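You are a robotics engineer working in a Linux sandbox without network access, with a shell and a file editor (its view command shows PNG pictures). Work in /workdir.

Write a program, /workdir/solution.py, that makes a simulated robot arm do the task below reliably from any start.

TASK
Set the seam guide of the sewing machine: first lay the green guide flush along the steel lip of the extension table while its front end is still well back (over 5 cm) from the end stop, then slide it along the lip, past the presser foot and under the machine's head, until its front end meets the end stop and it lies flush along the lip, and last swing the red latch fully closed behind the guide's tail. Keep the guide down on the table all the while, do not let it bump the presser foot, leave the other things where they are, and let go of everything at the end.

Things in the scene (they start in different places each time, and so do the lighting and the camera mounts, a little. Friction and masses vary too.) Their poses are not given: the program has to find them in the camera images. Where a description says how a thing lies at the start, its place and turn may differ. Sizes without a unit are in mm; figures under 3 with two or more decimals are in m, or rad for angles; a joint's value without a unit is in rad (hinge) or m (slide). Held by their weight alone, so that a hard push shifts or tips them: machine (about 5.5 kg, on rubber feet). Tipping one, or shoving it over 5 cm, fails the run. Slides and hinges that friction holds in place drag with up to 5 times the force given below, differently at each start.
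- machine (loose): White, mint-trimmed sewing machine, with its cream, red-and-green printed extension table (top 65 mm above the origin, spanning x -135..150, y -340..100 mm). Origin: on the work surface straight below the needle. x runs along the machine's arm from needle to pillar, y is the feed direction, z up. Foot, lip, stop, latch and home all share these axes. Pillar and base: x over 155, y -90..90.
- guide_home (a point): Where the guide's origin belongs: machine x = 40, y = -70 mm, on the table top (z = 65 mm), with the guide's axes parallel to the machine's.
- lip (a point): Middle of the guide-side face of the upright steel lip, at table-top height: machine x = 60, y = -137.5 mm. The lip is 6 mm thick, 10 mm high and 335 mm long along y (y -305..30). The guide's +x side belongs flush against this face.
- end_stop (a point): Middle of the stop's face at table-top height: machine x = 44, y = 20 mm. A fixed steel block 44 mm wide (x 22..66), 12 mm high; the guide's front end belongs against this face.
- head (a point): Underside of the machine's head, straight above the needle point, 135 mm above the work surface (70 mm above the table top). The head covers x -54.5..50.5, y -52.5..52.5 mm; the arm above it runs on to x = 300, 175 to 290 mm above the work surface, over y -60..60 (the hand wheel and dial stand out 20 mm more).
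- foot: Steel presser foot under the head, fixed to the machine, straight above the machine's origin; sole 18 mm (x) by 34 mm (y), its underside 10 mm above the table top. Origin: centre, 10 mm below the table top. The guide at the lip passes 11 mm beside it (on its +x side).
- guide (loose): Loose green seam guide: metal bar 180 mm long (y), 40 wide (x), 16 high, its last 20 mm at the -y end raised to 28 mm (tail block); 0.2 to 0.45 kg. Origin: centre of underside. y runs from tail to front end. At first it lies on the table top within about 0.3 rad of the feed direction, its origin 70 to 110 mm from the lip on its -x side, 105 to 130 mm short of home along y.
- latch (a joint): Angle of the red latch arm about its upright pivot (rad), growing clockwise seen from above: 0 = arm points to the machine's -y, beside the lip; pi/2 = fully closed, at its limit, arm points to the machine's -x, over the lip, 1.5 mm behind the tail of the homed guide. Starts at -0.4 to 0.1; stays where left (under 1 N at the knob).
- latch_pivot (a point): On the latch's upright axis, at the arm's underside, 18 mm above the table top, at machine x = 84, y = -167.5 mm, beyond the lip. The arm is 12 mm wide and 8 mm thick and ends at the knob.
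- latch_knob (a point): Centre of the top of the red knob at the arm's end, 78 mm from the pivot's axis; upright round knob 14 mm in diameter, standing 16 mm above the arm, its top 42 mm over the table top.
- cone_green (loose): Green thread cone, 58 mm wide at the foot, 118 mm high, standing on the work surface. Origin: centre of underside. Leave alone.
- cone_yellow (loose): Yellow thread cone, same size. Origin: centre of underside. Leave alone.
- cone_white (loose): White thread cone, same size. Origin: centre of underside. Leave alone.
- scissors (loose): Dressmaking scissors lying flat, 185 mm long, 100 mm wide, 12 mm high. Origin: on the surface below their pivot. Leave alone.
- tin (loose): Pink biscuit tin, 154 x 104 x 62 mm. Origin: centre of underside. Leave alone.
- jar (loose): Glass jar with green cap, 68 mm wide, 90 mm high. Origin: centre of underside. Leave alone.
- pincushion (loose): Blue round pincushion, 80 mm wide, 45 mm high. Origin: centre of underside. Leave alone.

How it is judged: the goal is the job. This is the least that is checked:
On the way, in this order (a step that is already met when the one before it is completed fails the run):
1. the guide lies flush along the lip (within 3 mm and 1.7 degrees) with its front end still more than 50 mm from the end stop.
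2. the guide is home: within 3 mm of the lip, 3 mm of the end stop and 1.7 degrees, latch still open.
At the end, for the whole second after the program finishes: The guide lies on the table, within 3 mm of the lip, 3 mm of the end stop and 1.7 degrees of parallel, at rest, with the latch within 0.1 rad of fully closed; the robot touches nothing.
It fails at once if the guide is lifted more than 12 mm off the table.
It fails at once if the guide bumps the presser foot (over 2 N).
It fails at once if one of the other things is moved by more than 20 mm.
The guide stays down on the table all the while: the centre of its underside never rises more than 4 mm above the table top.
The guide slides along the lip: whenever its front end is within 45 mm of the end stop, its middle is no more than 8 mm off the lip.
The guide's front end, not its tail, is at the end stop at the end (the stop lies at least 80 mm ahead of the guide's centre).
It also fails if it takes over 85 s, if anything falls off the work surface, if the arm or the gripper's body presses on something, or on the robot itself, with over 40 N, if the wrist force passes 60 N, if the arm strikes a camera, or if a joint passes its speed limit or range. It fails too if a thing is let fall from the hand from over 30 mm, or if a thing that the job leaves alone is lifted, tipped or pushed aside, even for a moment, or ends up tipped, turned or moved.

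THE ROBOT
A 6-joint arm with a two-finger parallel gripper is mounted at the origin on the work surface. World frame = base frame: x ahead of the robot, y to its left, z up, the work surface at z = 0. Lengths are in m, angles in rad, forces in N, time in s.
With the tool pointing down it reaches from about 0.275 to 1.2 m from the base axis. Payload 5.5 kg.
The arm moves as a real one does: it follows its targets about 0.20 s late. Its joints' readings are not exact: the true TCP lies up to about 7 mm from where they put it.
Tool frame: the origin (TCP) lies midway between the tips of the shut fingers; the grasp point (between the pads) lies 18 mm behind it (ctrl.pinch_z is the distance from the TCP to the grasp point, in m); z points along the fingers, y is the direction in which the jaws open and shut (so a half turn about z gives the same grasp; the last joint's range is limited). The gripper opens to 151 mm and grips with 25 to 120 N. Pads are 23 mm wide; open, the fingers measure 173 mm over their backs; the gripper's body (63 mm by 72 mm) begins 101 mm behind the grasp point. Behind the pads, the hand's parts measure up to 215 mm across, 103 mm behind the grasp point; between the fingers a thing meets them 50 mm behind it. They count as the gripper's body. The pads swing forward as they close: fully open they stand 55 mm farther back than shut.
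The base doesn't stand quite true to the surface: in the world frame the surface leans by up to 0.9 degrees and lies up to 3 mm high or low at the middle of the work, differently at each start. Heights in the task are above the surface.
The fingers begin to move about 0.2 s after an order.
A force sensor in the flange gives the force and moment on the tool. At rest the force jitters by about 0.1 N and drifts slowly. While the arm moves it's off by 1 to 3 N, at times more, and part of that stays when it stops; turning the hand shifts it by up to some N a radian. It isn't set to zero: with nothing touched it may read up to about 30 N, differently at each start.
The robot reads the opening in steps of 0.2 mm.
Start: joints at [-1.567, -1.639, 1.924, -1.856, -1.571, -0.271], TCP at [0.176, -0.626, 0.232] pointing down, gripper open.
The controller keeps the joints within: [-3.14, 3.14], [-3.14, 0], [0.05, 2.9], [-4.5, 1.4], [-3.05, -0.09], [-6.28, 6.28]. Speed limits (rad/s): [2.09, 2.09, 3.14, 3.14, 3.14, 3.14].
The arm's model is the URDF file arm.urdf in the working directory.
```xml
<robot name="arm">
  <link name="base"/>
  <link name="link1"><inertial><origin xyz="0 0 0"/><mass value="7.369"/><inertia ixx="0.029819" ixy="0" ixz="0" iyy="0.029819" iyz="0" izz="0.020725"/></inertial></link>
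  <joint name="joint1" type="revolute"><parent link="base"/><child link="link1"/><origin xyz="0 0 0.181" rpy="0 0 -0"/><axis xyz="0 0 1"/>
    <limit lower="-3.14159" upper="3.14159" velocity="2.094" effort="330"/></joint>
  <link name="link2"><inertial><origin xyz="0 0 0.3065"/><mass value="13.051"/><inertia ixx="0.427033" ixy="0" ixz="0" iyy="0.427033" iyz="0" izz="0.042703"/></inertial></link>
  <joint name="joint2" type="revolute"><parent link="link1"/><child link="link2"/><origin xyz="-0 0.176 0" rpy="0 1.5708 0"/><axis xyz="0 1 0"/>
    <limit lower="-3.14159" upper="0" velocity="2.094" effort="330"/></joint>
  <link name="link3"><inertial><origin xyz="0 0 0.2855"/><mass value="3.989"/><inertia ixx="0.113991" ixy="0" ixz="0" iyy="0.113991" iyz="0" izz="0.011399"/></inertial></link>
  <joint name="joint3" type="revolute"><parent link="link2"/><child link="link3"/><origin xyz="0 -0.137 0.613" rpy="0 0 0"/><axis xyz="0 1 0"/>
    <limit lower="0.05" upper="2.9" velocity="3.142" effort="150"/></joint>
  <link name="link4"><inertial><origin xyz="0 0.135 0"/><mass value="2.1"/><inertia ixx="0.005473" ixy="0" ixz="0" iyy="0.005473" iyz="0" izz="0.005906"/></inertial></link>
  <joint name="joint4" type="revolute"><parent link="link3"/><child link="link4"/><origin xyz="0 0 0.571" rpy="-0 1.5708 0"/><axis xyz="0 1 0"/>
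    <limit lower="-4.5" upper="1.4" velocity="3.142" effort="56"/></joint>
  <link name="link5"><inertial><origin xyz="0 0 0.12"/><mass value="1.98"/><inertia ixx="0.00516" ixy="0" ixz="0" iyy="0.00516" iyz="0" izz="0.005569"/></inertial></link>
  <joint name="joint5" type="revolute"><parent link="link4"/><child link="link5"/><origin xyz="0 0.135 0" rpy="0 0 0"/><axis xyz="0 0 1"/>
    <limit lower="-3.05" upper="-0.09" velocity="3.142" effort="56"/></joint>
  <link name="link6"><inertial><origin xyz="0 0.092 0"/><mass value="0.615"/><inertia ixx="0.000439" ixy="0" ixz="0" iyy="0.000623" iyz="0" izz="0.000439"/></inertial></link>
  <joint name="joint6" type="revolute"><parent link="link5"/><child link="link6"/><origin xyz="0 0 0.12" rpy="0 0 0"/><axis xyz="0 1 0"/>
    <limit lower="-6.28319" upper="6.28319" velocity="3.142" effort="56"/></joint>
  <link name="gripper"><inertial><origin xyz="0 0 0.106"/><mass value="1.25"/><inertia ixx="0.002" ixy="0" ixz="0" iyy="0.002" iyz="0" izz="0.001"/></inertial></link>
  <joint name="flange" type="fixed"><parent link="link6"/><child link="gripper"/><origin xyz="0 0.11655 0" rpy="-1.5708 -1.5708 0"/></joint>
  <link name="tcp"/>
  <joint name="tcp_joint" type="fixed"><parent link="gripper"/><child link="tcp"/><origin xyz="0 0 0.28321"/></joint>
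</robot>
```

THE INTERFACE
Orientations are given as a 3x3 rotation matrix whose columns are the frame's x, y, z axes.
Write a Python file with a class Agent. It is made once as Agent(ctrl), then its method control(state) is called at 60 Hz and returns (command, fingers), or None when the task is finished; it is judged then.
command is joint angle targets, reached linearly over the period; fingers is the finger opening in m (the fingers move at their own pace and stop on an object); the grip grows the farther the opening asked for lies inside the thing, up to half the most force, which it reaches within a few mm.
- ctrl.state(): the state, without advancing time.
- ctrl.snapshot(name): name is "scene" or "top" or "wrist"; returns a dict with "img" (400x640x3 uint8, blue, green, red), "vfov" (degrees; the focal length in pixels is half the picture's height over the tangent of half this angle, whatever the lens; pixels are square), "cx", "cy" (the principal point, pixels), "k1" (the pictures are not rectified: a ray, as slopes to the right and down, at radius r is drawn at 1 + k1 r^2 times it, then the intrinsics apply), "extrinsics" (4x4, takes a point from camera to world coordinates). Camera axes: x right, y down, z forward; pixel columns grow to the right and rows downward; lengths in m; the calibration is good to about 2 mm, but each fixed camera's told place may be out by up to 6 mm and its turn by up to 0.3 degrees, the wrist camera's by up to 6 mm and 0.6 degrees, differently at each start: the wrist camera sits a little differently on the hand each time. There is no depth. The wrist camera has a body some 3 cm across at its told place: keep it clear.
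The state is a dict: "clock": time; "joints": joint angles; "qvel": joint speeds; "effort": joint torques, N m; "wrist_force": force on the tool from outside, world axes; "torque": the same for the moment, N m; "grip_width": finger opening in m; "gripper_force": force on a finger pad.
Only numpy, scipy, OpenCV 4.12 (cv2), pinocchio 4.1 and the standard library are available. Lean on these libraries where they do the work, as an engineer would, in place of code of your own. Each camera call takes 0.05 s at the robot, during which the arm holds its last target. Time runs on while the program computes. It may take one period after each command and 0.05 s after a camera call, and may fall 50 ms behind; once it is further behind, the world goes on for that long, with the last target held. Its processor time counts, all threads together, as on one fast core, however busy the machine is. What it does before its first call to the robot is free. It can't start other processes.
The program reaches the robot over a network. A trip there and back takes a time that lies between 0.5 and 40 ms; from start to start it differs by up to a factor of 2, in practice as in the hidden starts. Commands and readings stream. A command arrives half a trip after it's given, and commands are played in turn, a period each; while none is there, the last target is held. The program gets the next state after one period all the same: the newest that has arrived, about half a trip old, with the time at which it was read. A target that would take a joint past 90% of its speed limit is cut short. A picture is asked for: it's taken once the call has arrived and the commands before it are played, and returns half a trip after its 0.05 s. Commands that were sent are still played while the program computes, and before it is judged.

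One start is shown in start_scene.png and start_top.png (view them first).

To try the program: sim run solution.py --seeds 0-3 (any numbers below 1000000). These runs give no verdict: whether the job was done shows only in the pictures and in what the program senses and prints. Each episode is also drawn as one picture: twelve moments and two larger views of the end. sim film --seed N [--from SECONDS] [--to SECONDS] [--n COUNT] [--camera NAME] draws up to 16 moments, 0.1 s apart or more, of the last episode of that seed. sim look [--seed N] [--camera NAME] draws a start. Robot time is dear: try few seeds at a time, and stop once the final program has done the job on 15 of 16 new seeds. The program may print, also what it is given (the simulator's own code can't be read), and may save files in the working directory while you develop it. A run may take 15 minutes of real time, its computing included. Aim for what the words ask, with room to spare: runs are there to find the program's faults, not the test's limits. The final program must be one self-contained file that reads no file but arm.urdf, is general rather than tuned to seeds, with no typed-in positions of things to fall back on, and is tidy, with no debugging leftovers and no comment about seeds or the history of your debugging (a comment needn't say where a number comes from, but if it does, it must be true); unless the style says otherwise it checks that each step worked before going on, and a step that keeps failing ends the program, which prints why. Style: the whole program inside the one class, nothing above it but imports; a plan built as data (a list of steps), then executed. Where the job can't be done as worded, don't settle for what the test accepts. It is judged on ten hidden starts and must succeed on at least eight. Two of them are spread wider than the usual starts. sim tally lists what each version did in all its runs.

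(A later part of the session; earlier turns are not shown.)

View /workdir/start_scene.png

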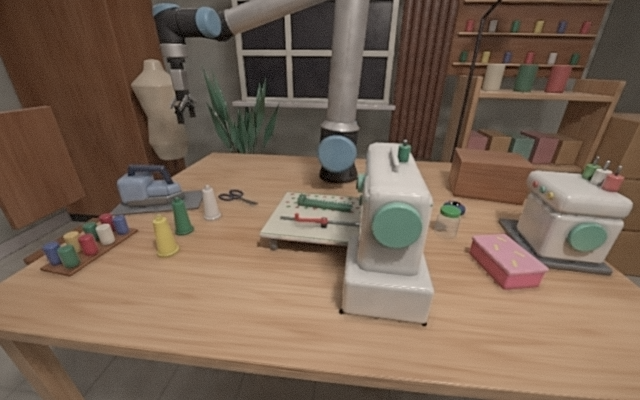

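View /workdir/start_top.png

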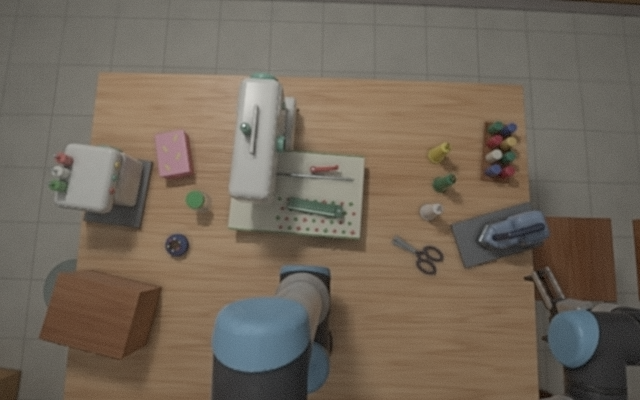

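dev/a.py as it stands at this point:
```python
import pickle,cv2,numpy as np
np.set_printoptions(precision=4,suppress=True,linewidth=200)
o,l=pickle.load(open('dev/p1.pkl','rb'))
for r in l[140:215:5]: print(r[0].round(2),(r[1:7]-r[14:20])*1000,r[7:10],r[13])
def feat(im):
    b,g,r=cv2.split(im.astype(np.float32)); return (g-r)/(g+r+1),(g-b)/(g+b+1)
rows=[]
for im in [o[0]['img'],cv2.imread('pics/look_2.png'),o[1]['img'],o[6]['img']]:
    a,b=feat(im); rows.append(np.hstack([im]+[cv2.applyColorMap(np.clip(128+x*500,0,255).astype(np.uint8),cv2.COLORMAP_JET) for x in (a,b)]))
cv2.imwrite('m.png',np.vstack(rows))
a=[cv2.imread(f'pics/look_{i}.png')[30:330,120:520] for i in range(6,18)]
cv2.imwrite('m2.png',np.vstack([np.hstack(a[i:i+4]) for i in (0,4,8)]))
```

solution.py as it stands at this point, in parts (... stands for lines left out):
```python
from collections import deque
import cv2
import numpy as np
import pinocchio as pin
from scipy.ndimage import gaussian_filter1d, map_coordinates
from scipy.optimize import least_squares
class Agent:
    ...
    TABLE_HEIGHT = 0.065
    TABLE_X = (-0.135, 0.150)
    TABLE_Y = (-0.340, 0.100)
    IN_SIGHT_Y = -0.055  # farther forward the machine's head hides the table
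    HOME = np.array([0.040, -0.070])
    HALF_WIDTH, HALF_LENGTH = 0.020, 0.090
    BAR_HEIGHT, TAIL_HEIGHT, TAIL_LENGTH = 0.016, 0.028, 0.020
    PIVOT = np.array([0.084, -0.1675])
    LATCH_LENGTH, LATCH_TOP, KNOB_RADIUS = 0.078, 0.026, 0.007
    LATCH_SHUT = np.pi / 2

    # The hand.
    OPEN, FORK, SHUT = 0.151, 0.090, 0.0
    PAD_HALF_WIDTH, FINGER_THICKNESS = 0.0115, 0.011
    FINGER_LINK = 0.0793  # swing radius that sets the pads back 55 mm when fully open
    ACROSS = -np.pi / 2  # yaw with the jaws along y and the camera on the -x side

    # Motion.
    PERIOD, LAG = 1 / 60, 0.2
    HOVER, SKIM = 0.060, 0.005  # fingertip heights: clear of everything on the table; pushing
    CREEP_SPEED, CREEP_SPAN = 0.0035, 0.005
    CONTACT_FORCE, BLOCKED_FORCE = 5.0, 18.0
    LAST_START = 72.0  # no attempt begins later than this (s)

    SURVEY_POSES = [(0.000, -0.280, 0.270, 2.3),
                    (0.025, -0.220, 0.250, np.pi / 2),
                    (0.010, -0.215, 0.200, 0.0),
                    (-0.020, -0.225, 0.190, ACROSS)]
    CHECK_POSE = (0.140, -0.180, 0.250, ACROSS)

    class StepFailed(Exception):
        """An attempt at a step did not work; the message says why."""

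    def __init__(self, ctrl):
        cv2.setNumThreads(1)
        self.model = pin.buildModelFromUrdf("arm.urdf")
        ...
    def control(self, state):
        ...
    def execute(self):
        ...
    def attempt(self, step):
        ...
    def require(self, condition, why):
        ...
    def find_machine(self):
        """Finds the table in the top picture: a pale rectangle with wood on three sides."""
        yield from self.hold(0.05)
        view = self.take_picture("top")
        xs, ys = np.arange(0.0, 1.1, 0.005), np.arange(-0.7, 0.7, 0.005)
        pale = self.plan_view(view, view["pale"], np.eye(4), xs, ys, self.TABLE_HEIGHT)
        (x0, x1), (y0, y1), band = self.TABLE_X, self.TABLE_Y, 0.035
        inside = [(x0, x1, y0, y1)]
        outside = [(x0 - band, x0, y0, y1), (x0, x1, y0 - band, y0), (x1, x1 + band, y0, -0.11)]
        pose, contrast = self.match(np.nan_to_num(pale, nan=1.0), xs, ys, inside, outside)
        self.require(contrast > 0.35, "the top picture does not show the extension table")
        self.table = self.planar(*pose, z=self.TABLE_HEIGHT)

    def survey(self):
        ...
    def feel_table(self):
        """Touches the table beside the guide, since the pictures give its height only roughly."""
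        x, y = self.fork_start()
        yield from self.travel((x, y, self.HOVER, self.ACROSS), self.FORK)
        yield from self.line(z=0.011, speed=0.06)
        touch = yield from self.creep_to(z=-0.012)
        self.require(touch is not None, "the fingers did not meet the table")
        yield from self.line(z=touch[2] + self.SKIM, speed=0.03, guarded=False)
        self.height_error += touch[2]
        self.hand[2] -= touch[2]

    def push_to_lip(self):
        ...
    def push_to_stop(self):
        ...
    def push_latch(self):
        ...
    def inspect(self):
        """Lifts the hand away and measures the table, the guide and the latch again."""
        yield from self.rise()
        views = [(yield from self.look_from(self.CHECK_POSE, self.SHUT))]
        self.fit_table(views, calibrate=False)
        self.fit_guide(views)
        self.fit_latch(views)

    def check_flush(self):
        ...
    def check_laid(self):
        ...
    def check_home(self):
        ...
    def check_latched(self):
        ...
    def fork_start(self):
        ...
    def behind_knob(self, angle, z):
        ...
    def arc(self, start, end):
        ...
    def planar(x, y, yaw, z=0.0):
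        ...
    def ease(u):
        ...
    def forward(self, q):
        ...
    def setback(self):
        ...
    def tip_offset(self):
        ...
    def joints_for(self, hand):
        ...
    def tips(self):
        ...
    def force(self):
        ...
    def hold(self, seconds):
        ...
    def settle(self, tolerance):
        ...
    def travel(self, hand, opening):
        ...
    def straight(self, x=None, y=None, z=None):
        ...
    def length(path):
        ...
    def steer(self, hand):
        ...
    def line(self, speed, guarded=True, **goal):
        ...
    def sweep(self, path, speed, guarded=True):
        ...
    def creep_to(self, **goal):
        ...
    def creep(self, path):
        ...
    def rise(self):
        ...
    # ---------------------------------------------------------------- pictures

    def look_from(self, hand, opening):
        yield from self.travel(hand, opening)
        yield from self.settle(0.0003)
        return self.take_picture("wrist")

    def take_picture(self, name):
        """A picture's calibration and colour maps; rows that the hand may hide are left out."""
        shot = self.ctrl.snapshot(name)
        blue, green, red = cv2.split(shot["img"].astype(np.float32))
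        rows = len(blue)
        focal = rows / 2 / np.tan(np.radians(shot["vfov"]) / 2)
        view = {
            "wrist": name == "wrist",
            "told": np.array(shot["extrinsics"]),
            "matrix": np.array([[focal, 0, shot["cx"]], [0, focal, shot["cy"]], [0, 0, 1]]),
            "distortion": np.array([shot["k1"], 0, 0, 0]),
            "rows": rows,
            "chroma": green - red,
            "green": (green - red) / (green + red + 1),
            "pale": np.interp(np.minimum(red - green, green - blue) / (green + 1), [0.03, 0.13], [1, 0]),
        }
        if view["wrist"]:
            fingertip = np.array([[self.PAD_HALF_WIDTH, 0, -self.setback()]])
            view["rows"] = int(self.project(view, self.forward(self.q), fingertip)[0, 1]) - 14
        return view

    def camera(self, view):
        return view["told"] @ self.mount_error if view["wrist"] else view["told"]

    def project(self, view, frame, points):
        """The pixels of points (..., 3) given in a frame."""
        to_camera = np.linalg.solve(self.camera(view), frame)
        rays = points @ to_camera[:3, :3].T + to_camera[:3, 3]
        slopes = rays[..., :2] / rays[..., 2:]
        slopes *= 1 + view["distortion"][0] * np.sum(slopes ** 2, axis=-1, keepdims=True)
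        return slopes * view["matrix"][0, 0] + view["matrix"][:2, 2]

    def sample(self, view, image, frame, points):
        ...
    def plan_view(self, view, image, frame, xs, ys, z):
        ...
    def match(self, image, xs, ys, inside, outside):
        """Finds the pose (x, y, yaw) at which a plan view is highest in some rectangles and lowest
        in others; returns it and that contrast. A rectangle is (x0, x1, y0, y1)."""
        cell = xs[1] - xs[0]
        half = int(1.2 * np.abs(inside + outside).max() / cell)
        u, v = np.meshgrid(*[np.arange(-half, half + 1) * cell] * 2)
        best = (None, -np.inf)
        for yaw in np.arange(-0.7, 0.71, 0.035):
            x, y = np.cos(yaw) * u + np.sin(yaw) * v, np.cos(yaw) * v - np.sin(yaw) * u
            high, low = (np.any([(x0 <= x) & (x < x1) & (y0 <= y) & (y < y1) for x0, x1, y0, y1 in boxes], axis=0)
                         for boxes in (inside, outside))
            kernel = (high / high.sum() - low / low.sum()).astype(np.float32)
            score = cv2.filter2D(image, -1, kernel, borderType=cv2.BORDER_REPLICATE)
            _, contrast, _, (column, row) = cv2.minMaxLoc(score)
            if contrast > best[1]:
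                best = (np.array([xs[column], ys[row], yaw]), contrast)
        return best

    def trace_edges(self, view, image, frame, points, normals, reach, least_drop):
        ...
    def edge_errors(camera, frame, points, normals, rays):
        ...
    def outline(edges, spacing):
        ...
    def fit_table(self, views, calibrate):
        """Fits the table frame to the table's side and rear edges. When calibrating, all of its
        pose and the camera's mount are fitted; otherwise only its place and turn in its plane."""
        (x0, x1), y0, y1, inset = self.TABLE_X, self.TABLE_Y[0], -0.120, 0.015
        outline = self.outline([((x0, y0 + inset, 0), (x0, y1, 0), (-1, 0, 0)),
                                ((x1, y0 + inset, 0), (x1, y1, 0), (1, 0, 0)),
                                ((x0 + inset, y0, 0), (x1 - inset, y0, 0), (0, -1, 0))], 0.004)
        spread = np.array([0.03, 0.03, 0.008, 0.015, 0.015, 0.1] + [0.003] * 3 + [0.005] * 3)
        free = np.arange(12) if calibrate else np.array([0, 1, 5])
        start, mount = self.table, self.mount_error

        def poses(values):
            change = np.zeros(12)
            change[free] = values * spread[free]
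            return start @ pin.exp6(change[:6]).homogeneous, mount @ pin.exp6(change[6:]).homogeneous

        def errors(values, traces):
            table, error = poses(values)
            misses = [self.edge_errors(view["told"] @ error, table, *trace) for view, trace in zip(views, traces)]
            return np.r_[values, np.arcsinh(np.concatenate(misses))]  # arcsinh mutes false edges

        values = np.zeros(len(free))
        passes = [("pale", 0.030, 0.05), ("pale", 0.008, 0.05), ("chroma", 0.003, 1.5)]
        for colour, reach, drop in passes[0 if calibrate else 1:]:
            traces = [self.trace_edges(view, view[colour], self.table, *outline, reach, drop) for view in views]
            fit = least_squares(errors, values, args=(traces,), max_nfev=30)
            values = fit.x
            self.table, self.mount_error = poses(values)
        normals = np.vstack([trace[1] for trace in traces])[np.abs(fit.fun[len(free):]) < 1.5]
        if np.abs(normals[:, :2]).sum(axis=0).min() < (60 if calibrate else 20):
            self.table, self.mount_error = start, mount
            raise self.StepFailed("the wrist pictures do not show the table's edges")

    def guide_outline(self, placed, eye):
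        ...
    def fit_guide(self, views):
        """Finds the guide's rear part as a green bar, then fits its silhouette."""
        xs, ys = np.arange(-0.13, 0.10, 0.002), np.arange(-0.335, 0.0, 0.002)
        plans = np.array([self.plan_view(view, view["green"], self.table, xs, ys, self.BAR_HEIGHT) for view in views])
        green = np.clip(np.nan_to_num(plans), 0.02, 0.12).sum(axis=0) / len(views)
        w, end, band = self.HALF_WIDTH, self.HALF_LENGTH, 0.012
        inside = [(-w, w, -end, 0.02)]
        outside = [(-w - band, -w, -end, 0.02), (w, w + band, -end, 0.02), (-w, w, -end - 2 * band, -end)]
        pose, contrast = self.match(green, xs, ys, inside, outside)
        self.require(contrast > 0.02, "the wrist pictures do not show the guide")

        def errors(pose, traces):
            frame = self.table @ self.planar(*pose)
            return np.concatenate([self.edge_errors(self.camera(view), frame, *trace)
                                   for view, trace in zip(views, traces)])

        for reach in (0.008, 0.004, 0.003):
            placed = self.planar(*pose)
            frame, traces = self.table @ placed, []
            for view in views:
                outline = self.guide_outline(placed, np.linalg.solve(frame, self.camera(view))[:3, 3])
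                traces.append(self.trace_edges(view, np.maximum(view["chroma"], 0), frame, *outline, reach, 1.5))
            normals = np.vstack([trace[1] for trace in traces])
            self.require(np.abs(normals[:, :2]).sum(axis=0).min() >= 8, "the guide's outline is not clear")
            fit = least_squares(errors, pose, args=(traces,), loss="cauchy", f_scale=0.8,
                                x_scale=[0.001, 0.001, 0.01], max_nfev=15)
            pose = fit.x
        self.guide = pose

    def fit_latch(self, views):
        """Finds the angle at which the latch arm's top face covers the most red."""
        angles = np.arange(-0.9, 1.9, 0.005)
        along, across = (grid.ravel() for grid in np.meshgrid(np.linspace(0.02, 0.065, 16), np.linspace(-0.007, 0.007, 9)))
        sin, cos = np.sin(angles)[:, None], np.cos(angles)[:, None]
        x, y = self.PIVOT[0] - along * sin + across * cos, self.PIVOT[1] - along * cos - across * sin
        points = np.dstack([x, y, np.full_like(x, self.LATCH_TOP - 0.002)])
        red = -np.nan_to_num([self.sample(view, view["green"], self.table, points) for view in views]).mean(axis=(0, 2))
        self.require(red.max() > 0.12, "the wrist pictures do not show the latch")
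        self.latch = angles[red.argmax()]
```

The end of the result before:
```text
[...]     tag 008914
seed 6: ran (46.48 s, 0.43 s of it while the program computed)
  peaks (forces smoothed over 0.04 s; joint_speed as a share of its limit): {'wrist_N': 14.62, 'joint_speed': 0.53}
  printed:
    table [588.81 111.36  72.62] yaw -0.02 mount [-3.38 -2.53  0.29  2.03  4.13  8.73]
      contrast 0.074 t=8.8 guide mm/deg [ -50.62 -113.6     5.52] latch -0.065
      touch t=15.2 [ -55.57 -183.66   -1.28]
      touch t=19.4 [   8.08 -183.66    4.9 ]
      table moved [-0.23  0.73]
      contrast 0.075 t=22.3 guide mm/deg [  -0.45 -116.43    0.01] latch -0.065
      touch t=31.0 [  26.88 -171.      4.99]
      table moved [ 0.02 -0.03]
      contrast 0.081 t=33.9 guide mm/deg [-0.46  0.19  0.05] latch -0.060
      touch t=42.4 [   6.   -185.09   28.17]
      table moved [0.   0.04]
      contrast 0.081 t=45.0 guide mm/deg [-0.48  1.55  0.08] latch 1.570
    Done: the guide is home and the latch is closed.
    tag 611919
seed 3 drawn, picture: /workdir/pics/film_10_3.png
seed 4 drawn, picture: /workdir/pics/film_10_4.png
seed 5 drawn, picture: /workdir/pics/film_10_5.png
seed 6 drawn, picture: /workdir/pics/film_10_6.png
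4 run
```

```bash
cd /workdir; python3 - <<'E'
s=open('solution.py').read()
def R(a,b):
    global s
    assert s.count(a)==1,a
    s=s.replace(a,b)
R("    CHECK_POSE = (0.140, -0.180, 0.250, ACROSS)\n","    CHECK_POSES = [(0.140, -0.165, 0.250, ACROSS), (0.060, -0.145, 0.270, np.pi / 2)]\n")
R('''        """Lifts the hand away and measures the table, the guide and the latch again."""
        yield from self.rise()
        views = [(yield from self.look_from(self.CHECK_POSE, self.SHUT))]
        self.fit_table(views, calibrate=False)
        self.fit_guide(views)
        self.fit_latch(views)
''','''        """Lifts the hand away and measures the table, the guide and the latch again, from a
        second side too if the first picture will not do (in glare, say)."""
        yield from self.rise()
        views = []
        for pose in self.CHECK_POSES:
            views.append((yield from self.look_from(pose, self.SHUT)))
            try:
                self.fit_table(views, calibrate=False)
                self.fit_guide(views)
                self.fit_latch(views)
                return
            except self.StepFailed:
                if len(views) == len(self.CHECK_POSES):
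                    raise
''')
R("line(z=0.011, speed=0.06)","line(z=0.014, speed=0.06)")
open('solution.py','w').write(s)
E
cat > dev/replay.py <<'E'
import sys,glob,pickle,cv2,numpy as np; sys.path.insert(0,'.')
from solution import Agent
import pinocchio as pin
np.set_printoptions(precision=2,suppress=True,linewidth=200)
class C:
    def snapshot(s,n): return s.a
def run(f,mod,verbose=False):
    S,L=pickle.load(open(f,'rb')); c=C(); A=Agent(c); V=[]; out=[]
    for i,(n,a,q,t) in enumerate(S):
        c.a=dict(a,img=mod(a['img'])); A.q=q; A.opening=0.151 if i<5 else 0
        try:
            if i==0: list(A.find_machine()); continue
            V.append(A.take_picture('wrist'))
            if i==1 and verbose:
                X=np.linalg.inv(A.forward(q))@a['extrinsics']; print(f,X[:3,3]*1e3,X[:3,2],V[0]['rows'])
            if i<4: continue
            A.fit_table(V,i==4); A.fit_guide(V); A.fit_latch(V)
            out.append(np.r_[(A.guide[:2]-A.HOME)*1e3,np.degrees(A.guide[2]),A.latch])
        except A.StepFailed as e: out.append(np.full(4,np.nan)); print('   FAIL',f,i,e)
        V=[]
    return np.array(out)
G=lambda g,o=0:(lambda im:np.clip(im*np.array(g)+o,0,255).astype(np.uint8))
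mods={'dark':G([.5,.5,.5]),'bright':G([1.35]*3),'warm':G([.88,1,1.1]),'cool':G([1.12,1,.92]),'green':G([1,1.07,1]),'haze':G([.6]*3,90)}
for f in sorted(glob.glob('dev/r_*.pkl')):
    b=run(f,lambda x:x,True)
    if len(sys.argv)>1:
      for k,m in mods.items():
        try: print('   ',k,np.abs(run(f,m)-b).max(0))
        except Exception as e: print('   ',k,repr(e))
E
python3 dev/replay.py 1
```

```text
dev/r_008914.pkl [  81.45   12.66 -223.26] [-0.31 -0.    0.95] 211
   FAIL dev/r_008914.pkl 4 the wrist pictures do not show the table's edges
   FAIL dev/r_008914.pkl 5 the wrist pictures do not show the table's edges
   FAIL dev/r_008914.pkl 6 the wrist pictures do not show the table's edges
   FAIL dev/r_008914.pkl 7 the wrist pictures do not show the table's edges
    dark [nan nan nan nan]
    bright [0.14 0.5  0.05 0.01]
   FAIL dev/r_008914.pkl 4 the wrist pictures do not show the table's edges
   FAIL dev/r_008914.pkl 5 the wrist pictures do not show the table's edges
   FAIL dev/r_008914.pkl 6 the wrist pictures do not show the table's edges
   FAIL dev/r_008914.pkl 7 the wrist pictures do not show the table's edges
    warm [nan nan nan nan]
    cool [1.29 7.69 1.14 0.01]
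    green [1.2  8.23 0.48 0.01]
   FAIL dev/r_008914.pkl 4 the wrist pictures do not show the table's edges
   FAIL dev/r_008914.pkl 5 the wrist pictures do not show the table's edges
   FAIL dev/r_008914.pkl 6 the wrist pictures do not show the table's edges
   FAIL dev/r_008914.pkl 7 the wrist pictures do not show the table's edges
    haze [nan nan nan nan]
dev/r_273192.pkl [  81.41   12.7  -223.25] [-0.31 -0.    0.95] 211
   FAIL dev/r_273192.pkl 4 the guide's outline is not clear
   FAIL dev/r_273192.pkl 5 the wrist pictures do not show the table's edges
   FAIL dev/r_273192.pkl 6 the wrist pictures do not show the table's edges
   FAIL dev/r_273192.pkl 7 the wrist pictures do not show the table's edges
    dark [nan nan nan nan]
    bright [0.38 0.36 0.24 0.01]
   FAIL dev/r_273192.pkl 4 the wrist pictures do not show the table's edges
   FAIL dev/r_273192.pkl 5 the wrist pictures do not show the table's edges
   FAIL dev/r_273192.pkl 6 the wrist pictures do not show the table's edges
   FAIL dev/r_273192.pkl 7 the wrist pictures do not show the table's edges
    warm [nan nan nan nan]
    cool [1.13 1.48 1.18 0.01]
    green [0.91 1.11 1.14 0.02]
   FAIL dev/r_273192.pkl 4 the wrist pictures do not show the guide
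   FAIL dev/r_273192.pkl 6 the wrist pictures do not show the guide
   FAIL dev/r_273192.pkl 7 the wrist pictures do not show the guide
    haze [nan nan nan nan]
dev/r_611919.pkl [  81.4    12.7  -223.25] [-0.31 -0.    0.95] 211
    dark [0.07 0.05 0.07 0.01]
    bright [0.1  0.35 0.11 0.03]
   FAIL dev/r_611919.pkl 0 the top picture does not show the extension table
    warm UFuncTypeError(<ufunc 'solve'>, 'same_kind', dtype('O'), dtype('float64'), 1)
    cool [2.6  0.9  1.02 0.01]
    green [2.33 0.63 0.61 0.01]
   FAIL dev/r_611919.pkl 4 the wrist pictures do not show the latch
    haze [nan nan nan nan]
dev/r_813159.pkl [  81.41   12.73 -223.25] [-0.31 -0.    0.95] 211
    dark [0.13 0.1  0.19 0.  ]
    bright [0.3  0.07 0.11 0.01]
   FAIL dev/r_813159.pkl 4 the wrist pictures do not show the table's edges
   FAIL dev/r_813159.pkl 5 the wrist pictures do not show the table's edges
   FAIL dev/r_813159.pkl 6 the wrist pictures do not show the table's edges
   FAIL dev/r_813159.pkl 7 the wrist pictures do not show the table's edges
    warm [nan nan nan nan]
    cool [2.27 1.05 1.83 0.  ]
    green [0.18 0.78 0.2  0.  ]
   FAIL dev/r_813159.pkl 4 the wrist pictures do not show the guide
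   FAIL dev/r_813159.pkl 5 the wrist pictures do not show the guide
   FAIL dev/r_813159.pkl 6 the wrist pictures do not show the guide
   FAIL dev/r_813159.pkl 7 the wrist pictures do not show the guide
    haze [nan nan nan nan]
```

```bash
cd /workdir; python3 - <<'E'
s=open('solution.py').read()
def R(a,b):
    global s
    assert s.count(a)==1,a
    s=s.replace(a,b)
a=s.index("    def take_picture"); b=s.index("    def camera(")
s=s[:a]+'''    def take_picture(self, name):
        """A picture's calibration and colour maps; rows that the hand may hide are left out.

        The lighting is evened out on what fills most of the view: the cream table for the wrist
        camera, the wooden work surface for the top one."""
        shot = self.ctrl.snapshot(name)
        image = shot["img"].astype(np.float32)
        focal = len(image) / 2 / np.tan(np.radians(shot["vfov"]) / 2)
        view = {"wrist": name == "wrist", "told": np.array(shot["extrinsics"]), "rows": len(image),
                "focal": focal, "centre": np.array([shot["cx"], shot["cy"]]), "k1": shot["k1"]}
        if view["wrist"]:
            fingertip = np.array([self.PAD_HALF_WIDTH, 0, -self.setback()])
            view["rows"] = int(self.project(view, self.forward(self.q), fingertip)[1]) - 14
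            frame, xs, ys, colour = self.table, (-0.11, 0.13), (-0.32, -0.12), self.CREAM
        else:
            frame, xs, ys, colour = np.eye(4), (0.2, 0.9), (-0.55, 0.55), self.WOOD
        xs, ys = np.linspace(*xs, 30), np.linspace(*ys, 30)
        blue, green, red = (channel * level / np.nanmedian(self.plan_view(view, channel, frame, xs, ys, 0.0))
                            for channel, level in zip(cv2.split(image), colour))
        view["chroma"] = green - red
        view["green"] = (green - red) / (green + red + 1)
        view["pale"] = np.interp(np.minimum(red - green, green - blue) / (green + 1), [0.03, 0.13], [1, 0])
        return view

'''+s[b:]
R('view["distortion"][0]','view["k1"]')
R('view["matrix"][0, 0] + view["matrix"][:2, 2]','view["focal"] + view["centre"]')
R('''    LATCH_SHUT = np.pi / 2
''','''    LATCH_SHUT = np.pi / 2
    CREAM, WOOD = (160, 180, 180), (100, 135, 170)  # blue, green, red
''')
R("0.02, 0.12).sum","0.01, 0.08).sum")
R("contrast > 0.02,","contrast > 0.012,")
R("red.max() > 0.12","red.max() > 0.05")
R('0.003, 1.5)','0.003, 1.0)')
R('reach, 1.5))','reach, 1.0))')
open('solution.py','w').write(s)
E
python3 dev/replay.py 1; sed -i 's/    b=run(f,lambda x:x,True)/    b=run(f,lambda x:x,True); print(b)/' dev/replay.py; python3 dev/replay.py
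```

```text
dev/r_008914.pkl [  81.45   12.66 -223.26] [-0.31 -0.    0.95] 211
   FAIL dev/r_008914.pkl 4 the wrist pictures do not show the table's edges
   FAIL dev/r_008914.pkl 5 the wrist pictures do not show the table's edges
   FAIL dev/r_008914.pkl 6 the wrist pictures do not show the table's edges
   FAIL dev/r_008914.pkl 7 the wrist pictures do not show the table's edges
    dark [nan nan nan nan]
   FAIL dev/r_008914.pkl 4 the wrist pictures do not show the table's edges
   FAIL dev/r_008914.pkl 5 the wrist pictures do not show the table's edges
   FAIL dev/r_008914.pkl 6 the wrist pictures do not show the table's edges
   FAIL dev/r_008914.pkl 7 the wrist pictures do not show the table's edges
    bright [nan nan nan nan]
   FAIL dev/r_008914.pkl 4 the wrist pictures do not show the table's edges
   FAIL dev/r_008914.pkl 5 the wrist pictures do not show the table's edges
   FAIL dev/r_008914.pkl 6 the wrist pictures do not show the table's edges
   FAIL dev/r_008914.pkl 7 the wrist pictures do not show the table's edges
    warm [nan nan nan nan]
    cool [nan nan nan nan]
    green [nan nan nan nan]
   FAIL dev/r_008914.pkl 0 the top picture does not show the extension table
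    haze UFuncTypeError(<ufunc 'solve'>, 'same_kind', dtype('O'), dtype('float64'), 1)
dev/r_273192.pkl [  81.41   12.7  -223.25] [-0.31 -0.    0.95] 211
    dark [0.73 0.36 1.08 0.01]
    bright [0.35 0.32 0.34 0.01]
    warm [0.7  0.36 1.01 0.01]
    cool [0.71 0.1  1.03 0.01]
    green [0.08 0.16 0.09 0.  ]
   FAIL dev/r_273192.pkl 0 the top picture does not show the extension table
    haze UFuncTypeError(<ufunc 'solve'>, 'same_kind', dtype('O'), dtype('float64'), 1)
dev/r_611919.pkl [  81.4    12.7  -223.25] [-0.31 -0.    0.95] 211
    dark [0.08 0.07 0.04 0.  ]
    bright [0.07 0.3  0.06 0.01]
    warm [0.04 0.02 0.05 0.  ]
    cool [0.04 0.09 0.02 0.  ]
    green [0.02 0.04 0.04 0.  ]
   FAIL dev/r_611919.pkl 0 the top picture does not show the extension table
    haze UFuncTypeError(<ufunc 'solve'>, 'same_kind', dtype('O'), dtype('float64'), 1)
dev/r_813159.pkl [  81.41   12.73 -223.25] [-0.31 -0.    0.95] 211
    dark [0.11 0.13 0.21 0.  ]
    bright [0.57 0.19 0.18 0.01]
    warm [0.03 0.06 0.02 0.  ]
    cool [0.04 0.12 0.04 0.  ]
    green [0.04 0.06 0.01 0.  ]
   FAIL dev/r_813159.pkl 0 the top picture does not show the extension table
    haze UFuncTypeError(<ufunc 'solve'>, 'same_kind', dtype('O'), dtype('float64'), 1)
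dev/r_008914.pkl [  81.45   12.66 -223.26] [-0.31 -0.    0.95] 211
   FAIL dev/r_008914.pkl 4 the wrist pictures do not show the table's edges
   FAIL dev/r_008914.pkl 5 the wrist pictures do not show the table's edges
   FAIL dev/r_008914.pkl 6 the wrist pictures do not show the table's edges
   FAIL dev/r_008914.pkl 7 the wrist pictures do not show the table's edges
[[nan nan nan nan]
 [nan nan nan nan]
 [nan nan nan nan]
 [nan nan nan nan]]
dev/r_273192.pkl [  81.41   12.7  -223.25] [-0.31 -0.    0.95] 211
[[ -86.29 -127.65   -1.5    -0.02]
 [  -0.79 -119.03    0.01   -0.01]
 [  -1.12   -0.4     0.69   -0.01]
 [  -0.91    1.82    0.22    1.58]]
dev/r_611919.pkl [  81.4    12.7  -223.25] [-0.31 -0.    0.95] 211
[[ -50.68 -113.67    5.57   -0.06]
 [  -0.54 -116.51    0.05   -0.06]
 [  -0.5     0.21   -0.01   -0.06]
 [  -0.53    1.35    0.01    1.57]]
dev/r_813159.pkl [  81.41   12.73 -223.25] [-0.31 -0.    0.95] 211
[[ -65.97 -120.41    0.37    0.03]
 [  -0.49 -120.51   -0.1     0.06]
 [  -0.51    0.07    0.13    0.06]
 [  -0.58    1.3     0.09    1.57]]
/workdir/solution.py:403: RuntimeWarning: All-NaN slice encountered
  blue, green, red = (channel * level / np.nanmedian(self.plan_view(view, channel, frame, xs, ys, 0.0))
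/workdir/solution.py:403: RuntimeWarning: All-NaN slice encountered
  blue, green, red = (channel * level / np.nanmedian(self.plan_view(view, channel, frame, xs, ys, 0.0))
```

```bash
cd /workdir; cat > dev/dbg.py <<'E'
exec(open('dev/replay.py').read().split('def run')[0])
import solution
ls=solution.least_squares
def L(f,x,args,**k):
    r=ls(f,x,args=args,**k); print(' ',r.nfev,r.status,round(r.cost,1),r.x[:12],[[int((t[1]@n>0.5).sum()) for n in ([-1,0,0],[1,0,0],[0,-1,0])] for t in args[0]],np.percentile(abs(r.fun),[50,90,99])); return r
solution.least_squares=L
rows=[]
for tag in sys.argv[1:]:
    S,_=pickle.load(open(f'dev/r_{tag}.pkl','rb')); c=C(); A=Agent(c); V=[]
    for i,(n,a,q,t) in enumerate(S[:7]):
        c.a=a; A.q=q; A.opening=0.151 if i<5 else 0
        if i==0: list(A.find_machine()); print(A.table); continue
        V.append(A.take_picture('wrist'))
        if i in(2,6): rows.append(np.hstack([a['img'],cv2.cvtColor((V[-1]['pale']*255).astype(np.uint8),8),cv2.applyColorMap(np.clip(128+V[-1]['chroma']*2.5,0,255).astype(np.uint8),2)])[:260])
        if i<4: continue
        try: A.fit_table(V,i==4); A.fit_guide(V); print(A.guide*1e3)
        except Exception as e: print(e)
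        V=[]
cv2.imwrite('m.png',np.vstack(rows))
E
python3 dev/dbg.py 008914 273192 2>&1
```

View /workdir/m.png

```text
/workdir/solution.py:403: RuntimeWarning: All-NaN slice encountered
  blue, green, red = (channel * level / np.nanmedian(self.plan_view(view, channel, frame, xs, ys, 0.0))
/workdir/dev/dbg.py:14: RuntimeWarning: invalid value encountered in cast
  if i in(2,6): rows.append(np.hstack([a['img'],cv2.cvtColor((V[-1]['pale']*255).astype(np.uint8),8),cv2.applyColorMap(np.clip(128+V[-1]['chroma']*2.5,0,255).astype(np.uint8),2)])[:260])
[[ 0.83 -0.56  0.    0.  ]
 [ 0.56  0.83  0.    0.17]
 [ 0.    0.    1.    0.07]
 [ 0.    0.    0.    1.  ]]
  1 1 0.0 [0. 0. 0. 0. 0. 0. 0. 0. 0. 0. 0. 0.] [[0, 0, 0], [0, 0, 0], [0, 0, 0], [0, 0, 0]] [0. 0. 0.]
  1 1 0.0 [0. 0. 0. 0. 0. 0. 0. 0. 0. 0. 0. 0.] [[0, 0, 0], [0, 0, 0], [0, 0, 0], [0, 0, 0]] [0. 0. 0.]
  14 2 6.1 [ 0.08 -0.04  0.05 -0.07 -0.17 -0.14  0.37  0.21  0.09 -0.16  0.39  0.07] [[0, 9, 2], [0, 0, 0], [0, 0, 1], [0, 0, 0]] [0.26 1.29 1.85]
the wrist pictures do not show the table's edges
  1 1 0.0 [0. 0. 0.] [[0, 0, 0]] [0. 0. 0.]
  1 1 0.0 [0. 0. 0.] [[0, 0, 0]] [0. 0. 0.]
the wrist pictures do not show the table's edges
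  1 1 0.0 [0. 0. 0.] [[0, 0, 0]] [0. 0. 0.]
  1 1 0.0 [0. 0. 0.] [[0, 0, 0]] [0. 0. 0.]
the wrist pictures do not show the table's edges
[[ 1.   -0.    0.    0.54]
 [ 0.    1.    0.    0.16]
 [ 0.    0.    1.    0.07]
 [ 0.    0.    0.    1.  ]]
  10 2 26.0 [ 0.15  0.19  0.98  0.36 -0.58  0.17 -0.37  0.13  0.43  1.15  0.4   2.92] [[25, 25, 39], [0, 52, 43], [38, 41, 52], [52, 0, 39]] [0.23 0.52 0.93]
  6 2 29.3 [ 0.16  0.19  0.93  0.21 -0.59  0.16 -0.25  0.21  0.43  1.29  0.2   3.08] [[31, 27, 46], [0, 52, 46], [37, 37, 64], [52, 0, 35]] [0.24 0.55 0.84]
  9 2 7.1 [ 0.07  0.16  0.55  0.33 -0.82  0.25 -0.24 -0.5   0.05  0.51  0.56  1.42] [[33, 28, 47], [0, 52, 45], [37, 37, 64], [52, 0, 35]] [0.1  0.25 0.53]
  12 2 87.1 [-0.05 -0.2  -0.03] [[74, 0, 8], [0, 0, 1], [41, 0, 0], [0, 67, 8]] [1.26 3.35 8.11]
  10 2 69.1 [-0.05 -0.2  -0.03] [[74, 0, 10], [0, 0, 2], [39, 0, 0], [0, 57, 7]] [1.15 2.56 3.29]
  8 2 64.7 [-0.05 -0.2  -0.03] [[72, 0, 10], [0, 0, 2], [39, 0, 0], [0, 56, 6]] [1.08 2.33 3.27]
[ -46.29 -197.65  -26.27]
  6 2 3.8 [ 0.02  0.01 -0.  ] [[0, 52, 44]] [0.2  0.46 0.54]
  6 2 1.0 [-0.    0.01 -0.01] [[0, 52, 44]] [0.1  0.24 0.3 ]
  11 2 5.0 [ 0.04 -0.19  0.  ] [[74, 74, 16]] [0.2  0.42 0.6 ]
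  3 2 5.1 [ 0.04 -0.19  0.  ] [[74, 74, 16]] [0.2  0.42 0.58]
  3 2 5.1 [ 0.04 -0.19  0.  ] [[74, 74, 16]] [0.21 0.42 0.6 ]
[  39.21 -189.03    0.2 ]
  7 2 5.8 [ 0.06 -0.02 -0.  ] [[0, 52, 44]] [0.29 0.54 0.66]
  6 2 1.2 [ 0.  0. -0.] [[0, 52, 44]] [0.11 0.27 0.3 ]
  8 2 26.8 [ 0.04 -0.07  0.01] [[39, 40, 16]] [0.59 2.15 2.82]
  5 2 24.2 [ 0.04 -0.07  0.01] [[39, 39, 16]] [0.53 2.13 2.63]
  4 2 24.2 [ 0.04 -0.07  0.01] [[39, 39, 16]] [0.52 2.14 2.65]
[ 38.88 -70.4   12.11]
```

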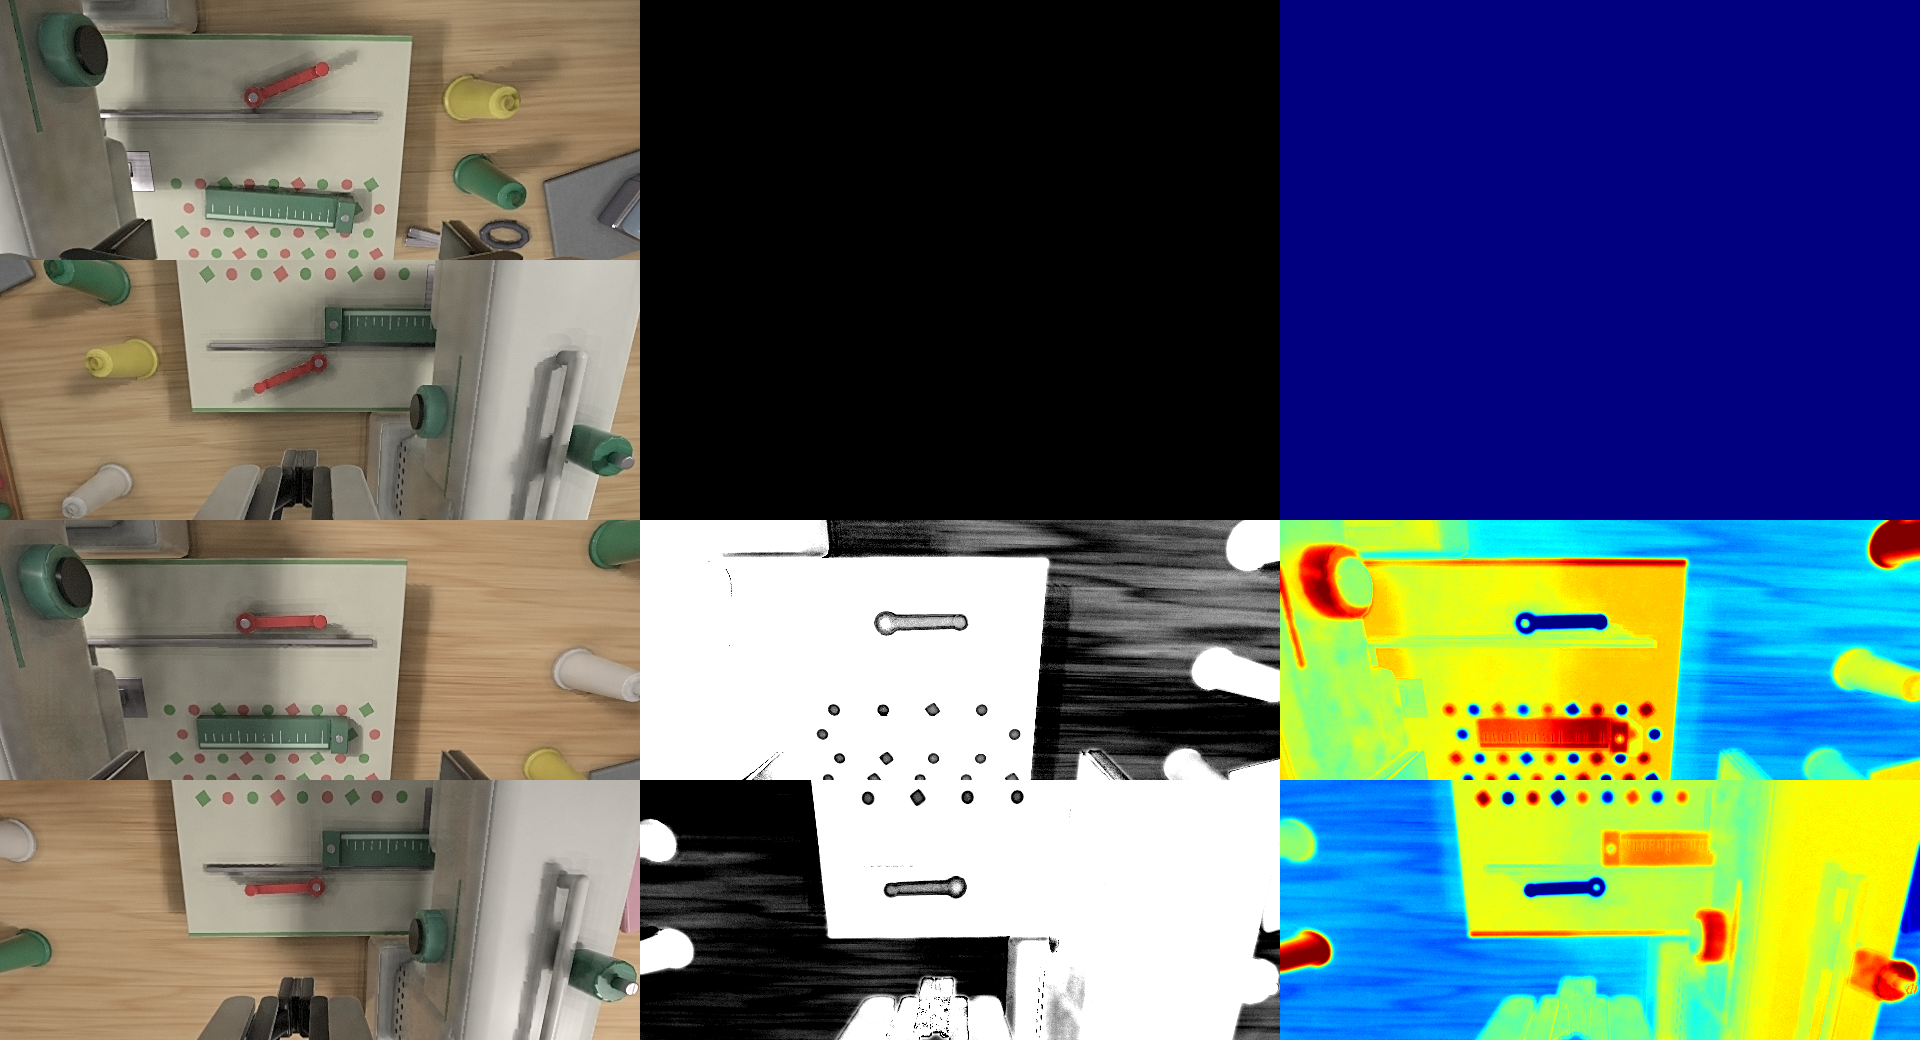

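```bash
cd /workdir; python3 - <<'E'
s=open('solution.py').read()
def R(a,b):
    global s
    assert s.count(a)==1,a
    s=s.replace(a,b)
R('''        xs, ys = np.linspace(*xs, 30), np.linspace(*ys, 30)
        blue, green, red = (channel * level / np.nanmedian(self.plan_view(view, channel, frame, xs, ys, 0.0))
                            for channel, level in zip(cv2.split(image), colour))
''','''        xs, ys = np.linspace(*xs, 30), np.linspace(*ys, 30)
        seen = np.array([self.plan_view(view, channel, frame, xs, ys, 0.0).ravel() for channel in cv2.split(image)])
        self.require(np.isfinite(seen).any(), f"the {name} camera does not face the table")
        usual = np.nanmedian(seen / seen[1], axis=1) * np.nanmedian(seen[1])
        blue, green, red = cv2.split(image * np.float32(colour / usual))
''')
R("shot[\"img\"].astype(np.float32)","shot[\"img\"].astype(np.float32) + 1")
R("(green + red + 1)","(green + red)")
R("/ (green + 1), [0.03","/ green, [0.03")
R('''        xs, ys = np.arange(0.0, 1.1, 0.005), np.arange(-0.7, 0.7, 0.005)
        pale = self.plan_view(view, view["pale"], np.eye(4), xs, ys, self.TABLE_HEIGHT)
''','''        xs, ys = np.arange(0.1, 1.1, 0.005), np.arange(-0.7, 0.7, 0.005)
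        pale = self.plan_view(view, view["pale"], np.eye(4), xs, ys, self.TABLE_HEIGHT)
''')
R("np.nan_to_num(pale, nan=1.0)","np.nan_to_num(pale)")
R("cv2.BORDER_REPLICATE","cv2.BORDER_CONSTANT")
open('solution.py','w').write(s)
E
cat > dev/top.py <<'E'
exec(open('dev/replay.py').read().split('def run')[0])
fs=sorted(glob.glob('dev/r_*.pkl')); T=[pickle.load(open(f,'rb'))[0][0][1] for f in fs]
T+=[dict(T[0],img=cv2.imread(f'pics/look_{i}.png')) for i in list(range(1,5))+list(range(6,18))]
ims=[]
for a in T:
    c=C(); c.a=a; A=Agent(c); m=A.match
    def mm(im,xs,ys,i,o):
        r=m(im,xs,ys,i,o); im2=im.copy(); X,Y=np.meshgrid(xs,ys); x,y,t=r[0]
        u=np.cos(t)*(X-x)+np.sin(t)*(Y-y); v=np.cos(t)*(Y-y)-np.sin(t)*(X-x)
        im2[(u>-.15)&(u<.16)&(v>-.35)&(v<.11)]=0; print(r[0],round(r[1],2),'next',m(im2,xs,ys,i,o)); ims.append((im*255).astype(np.uint8)); return r
    A.match=mm; list(A.find_machine())
cv2.imwrite('m.png',np.vstack([np.hstack(ims[:8]),np.hstack(ims[8:16])]))
E
python3 dev/top.py
```

View /workdir/m.png

```text
[ 0.48  0.06 -0.07] 0.43 next (array([ 0.35, -0.5 ,  0.63]), 0.28523838984579625)
[0.53 0.16 0.04] 0.54 next (array([ 0.94,  0.33, -0.7 ]), 0.30557459401847026)
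[ 0.59  0.11 -0.03] 0.59 next (array([0.89, 0.1 , 0.53]), 0.36457170318027055)
[ 0.59  0.21 -0.1 ] 0.72 next (array([ 0.95, -0.36,  0.  ]), 0.4551843821500759)
[ 0.48  0.14 -0.1 ] 0.83 next (array([ 0.88,  0.29, -0.7 ]), 0.3981801849289228)
[0.57 0.09 0.11] 0.59 next (array([ 0.96,  0.27, -0.7 ]), 0.35338358753404586)
[ 0.55  0.08 -0.14] 0.62 next (array([ 0.95, -0.36,  0.  ]), 0.38890904563942713)
[0.55 0.13 0.  ] 0.53 next (array([0.54, 0.61, 0.14]), 0.29020958087129545)
[ 0.52  0.02 -0.14] 0.65 next (array([ 0.95, -0.36,  0.  ]), 0.38130965986847537)
[ 0.54  0.08 -0.14] 0.79 next (array([0.48, 0.65, 0.28]), 0.4270808894273196)
[ 0.56  0.21 -0.1 ] 0.61 next (array([ 0.95, -0.36,  0.  ]), 0.419208862453615)
[ 0.53  0.23 -0.07] 0.53 next (array([0.66, 0.4 , 0.7 ]), 0.2755409777484543)
[0.47 0.05 0.07] 0.41 next (array([ 0.34, -0.51,  0.67]), 0.2727397365191268)
[ 0.53  0.25 -0.17] 0.35 next (array([0.23, 0.25, 0.  ]), 0.26702911667758156)
[ 0.54 -0.01 -0.03] 0.61 next (array([ 0.95, -0.36,  0.  ]), 0.4426928309632029)
[ 0.51  0.11 -0.07] 0.46 next (array([ 0.95, -0.36,  0.  ]), 0.27876524932990715)
[ 0.61  0.14 -0.14] 0.45 next (array([0.52, 0.62, 0.46]), 0.3978942272619562)
[ 0.58  0.19 -0.1 ] 0.77 next (array([ 0.95, -0.36,  0.  ]), 0.44947032342555504)
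[0.5  0.18 0.  ] 0.61 next (array([ 0.95, -0.36,  0.  ]), 0.36500637797897006)
[ 0.49  0.24 -0.1 ] 0.57 next (array([0.62, 0.41, 0.7 ]), 0.26705277465617894)
```

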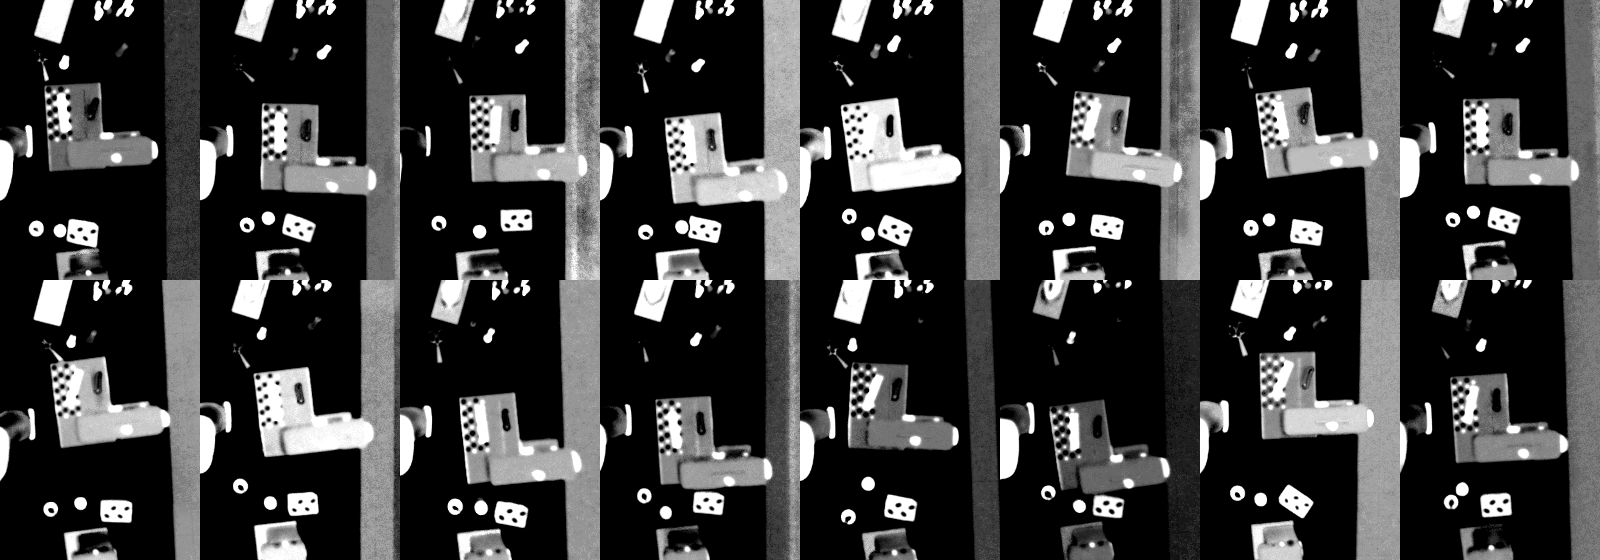

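```bash
cd /workdir; python3 - <<'E'
import cv2,numpy as np
for i in list(range(1,5))+list(range(6,18)):
    im=cv2.imread(f'pics/look_{i}.png')[90:260,110:500].reshape(-1,3)+1.
    print(np.median(im/im[:,1:2],0).round(3)*135, np.median(im[:,1]))
E
```

```text
[105.705 135.    166.05 ] 127.0
[101.52 135.   161.19] 121.0
[104.085 135.    162.405] 122.0
[104.625 135.    158.76 ] 126.0
[103.275 135.    162.405] 119.0
[100.71  135.    166.455] 116.0
[106.38  135.    159.975] 127.0
[106.38 135.   160.38] 118.0
[106.92 135.   158.49] 122.0
[106.785 135.    156.87 ] 127.0
[101.79 135.   160.11] 117.0
[107.46 135.   158.49] 121.0
[103.14  135.    157.545] 122.0
[105.03 135.   164.16] 116.0
[103.815 135.    161.19 ] 108.0
[107.73 135.   160.92] 119.0
```

```bash
cd /workdir; sed -i 's/(100, 135, 170)/(105, 135, 159)/' solution.py; python3 dev/top.py; sed -i "s/'haze':G(\[.6\]\*3,90)/'haze':G([.75]*3,50)/" dev/replay.py; python3 dev/replay.py 1
```

```text
[ 0.47  0.05 -0.03] 0.88 next (array([ 0.95, -0.36,  0.  ]), 0.6085025196852758)
[0.53 0.15 0.04] 0.9 next (array([ 0.95, -0.36,  0.  ]), 0.6190914106702461)
[ 0.59  0.11 -0.03] 0.89 next (array([ 0.95, -0.36,  0.  ]), 0.6353523139470909)
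[ 0.59  0.21 -0.1 ] 0.93 next (array([ 0.95, -0.36,  0.  ]), 0.6652435477809745)
[ 0.47  0.14 -0.1 ] 0.89 next (array([ 0.95, -0.36,  0.  ]), 0.6704980137034009)
[0.57 0.1  0.11] 0.93 next (array([ 0.95, -0.36,  0.  ]), 0.6984574209279655)
[ 0.55  0.08 -0.14] 0.93 next (array([ 0.95, -0.36,  0.  ]), 0.7515193865804)
[0.55 0.12 0.  ] 0.9 next (array([ 0.95, -0.36,  0.  ]), 0.6405647679392676)
[ 0.52  0.03 -0.1 ] 0.89 next (array([ 0.95, -0.36,  0.  ]), 0.652881213869041)
[ 0.53  0.08 -0.1 ] 0.94 next (array([ 0.95, -0.36,  0.  ]), 0.7140314404553606)
[ 0.55  0.21 -0.07] 0.9 next (array([ 0.95, -0.36,  0.  ]), 0.7244077071565945)
[ 0.52  0.22 -0.03] 0.91 next (array([ 0.95, -0.36,  0.  ]), 0.6150438552360542)
[0.47 0.05 0.07] 0.85 next (array([ 0.93, -0.38,  0.39]), 0.4905853113171812)
[ 0.52  0.25 -0.14] 0.86 next (array([ 0.95, -0.36,  0.  ]), 0.5790001314348601)
[ 0.54 -0.01 -0.03] 0.93 next (array([ 0.95, -0.36,  0.  ]), 0.7100187479197941)
[ 0.5   0.11 -0.03] 0.88 next (array([ 0.95, -0.36,  0.  ]), 0.6552983940745829)
[ 0.61  0.13 -0.14] 0.9 next (array([ 0.95, -0.36,  0.  ]), 0.620665424357066)
[ 0.58  0.19 -0.1 ] 0.93 next (array([ 0.95, -0.36,  0.  ]), 0.734063383290626)
[0.49 0.17 0.04] 0.9 next (array([ 0.95, -0.36,  0.  ]), 0.661558331488503)
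[ 0.49  0.24 -0.07] 0.88 next (array([ 0.95, -0.36,  0.  ]), 0.5620898072397889)
dev/r_008914.pkl [  81.45   12.66 -223.26] [-0.31 -0.    0.95] 211
[[ -88.98 -127.73   -4.29   -0.39]
 [  -0.36 -118.95   -0.07   -0.38]
 [  -0.81    0.15    0.4    -0.38]
 [  -0.86    1.19    0.21    1.58]]
    dark [0.13 0.32 0.09 0.  ]
    bright [0.16 0.35 0.05 0.01]
    warm [0.1  0.04 0.08 0.  ]
    cool [0.13 0.15 0.12 0.  ]
    green [0.04 0.04 0.12 0.  ]
    haze [0.58 7.54 0.05 0.  ]
dev/r_273192.pkl [  81.41   12.7  -223.25] [-0.31 -0.    0.95] 211
[[ -86.82 -127.11   -0.44   -0.03]
 [  -0.64 -119.06   -0.02   -0.03]
 [  -0.77    0.24    0.13   -0.03]
 [  -0.67    1.79    0.13    1.58]]
    dark [0.06 0.37 0.06 0.02]
    bright [0.3  0.19 0.18 0.  ]
    warm [0.02 0.35 0.02 0.  ]
    cool [0.04 0.3  0.05 0.01]
    green [0.04 0.11 0.04 0.02]
    haze [0.07 0.17 0.06 0.01]
dev/r_611919.pkl [  81.4    12.7  -223.25] [-0.31 -0.    0.95] 211
[[ -50.66 -113.69    5.55   -0.06]
 [  -0.52 -116.52    0.04   -0.06]
 [  -0.49    0.2    -0.01   -0.06]
 [  -0.51    1.36    0.01    1.57]]
    dark [0.1  0.07 0.06 0.  ]
    bright [0.1  0.28 0.07 0.03]
    warm [0.04 0.02 0.05 0.  ]
    cool [0.04 0.09 0.01 0.  ]
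    green [0.03 0.03 0.04 0.  ]
    haze [0.09 0.06 0.05 0.  ]
dev/r_813159.pkl [  81.41   12.73 -223.25] [-0.31 -0.    0.95] 211
[[ -65.98 -120.42    0.38    0.03]
 [  -0.52 -120.5    -0.1     0.06]
 [  -0.5     0.05    0.13    0.06]
 [  -0.57    1.3     0.09    1.57]]
    dark [0.1  0.15 0.21 0.  ]
    bright [0.49 0.25 0.16 0.01]
    warm [0.03 0.06 0.02 0.  ]
    cool [0.05 0.1  0.04 0.  ]
    green [0.04 0.06 0.01 0.  ]
    haze [0.15 0.04 0.08 0.03]
```

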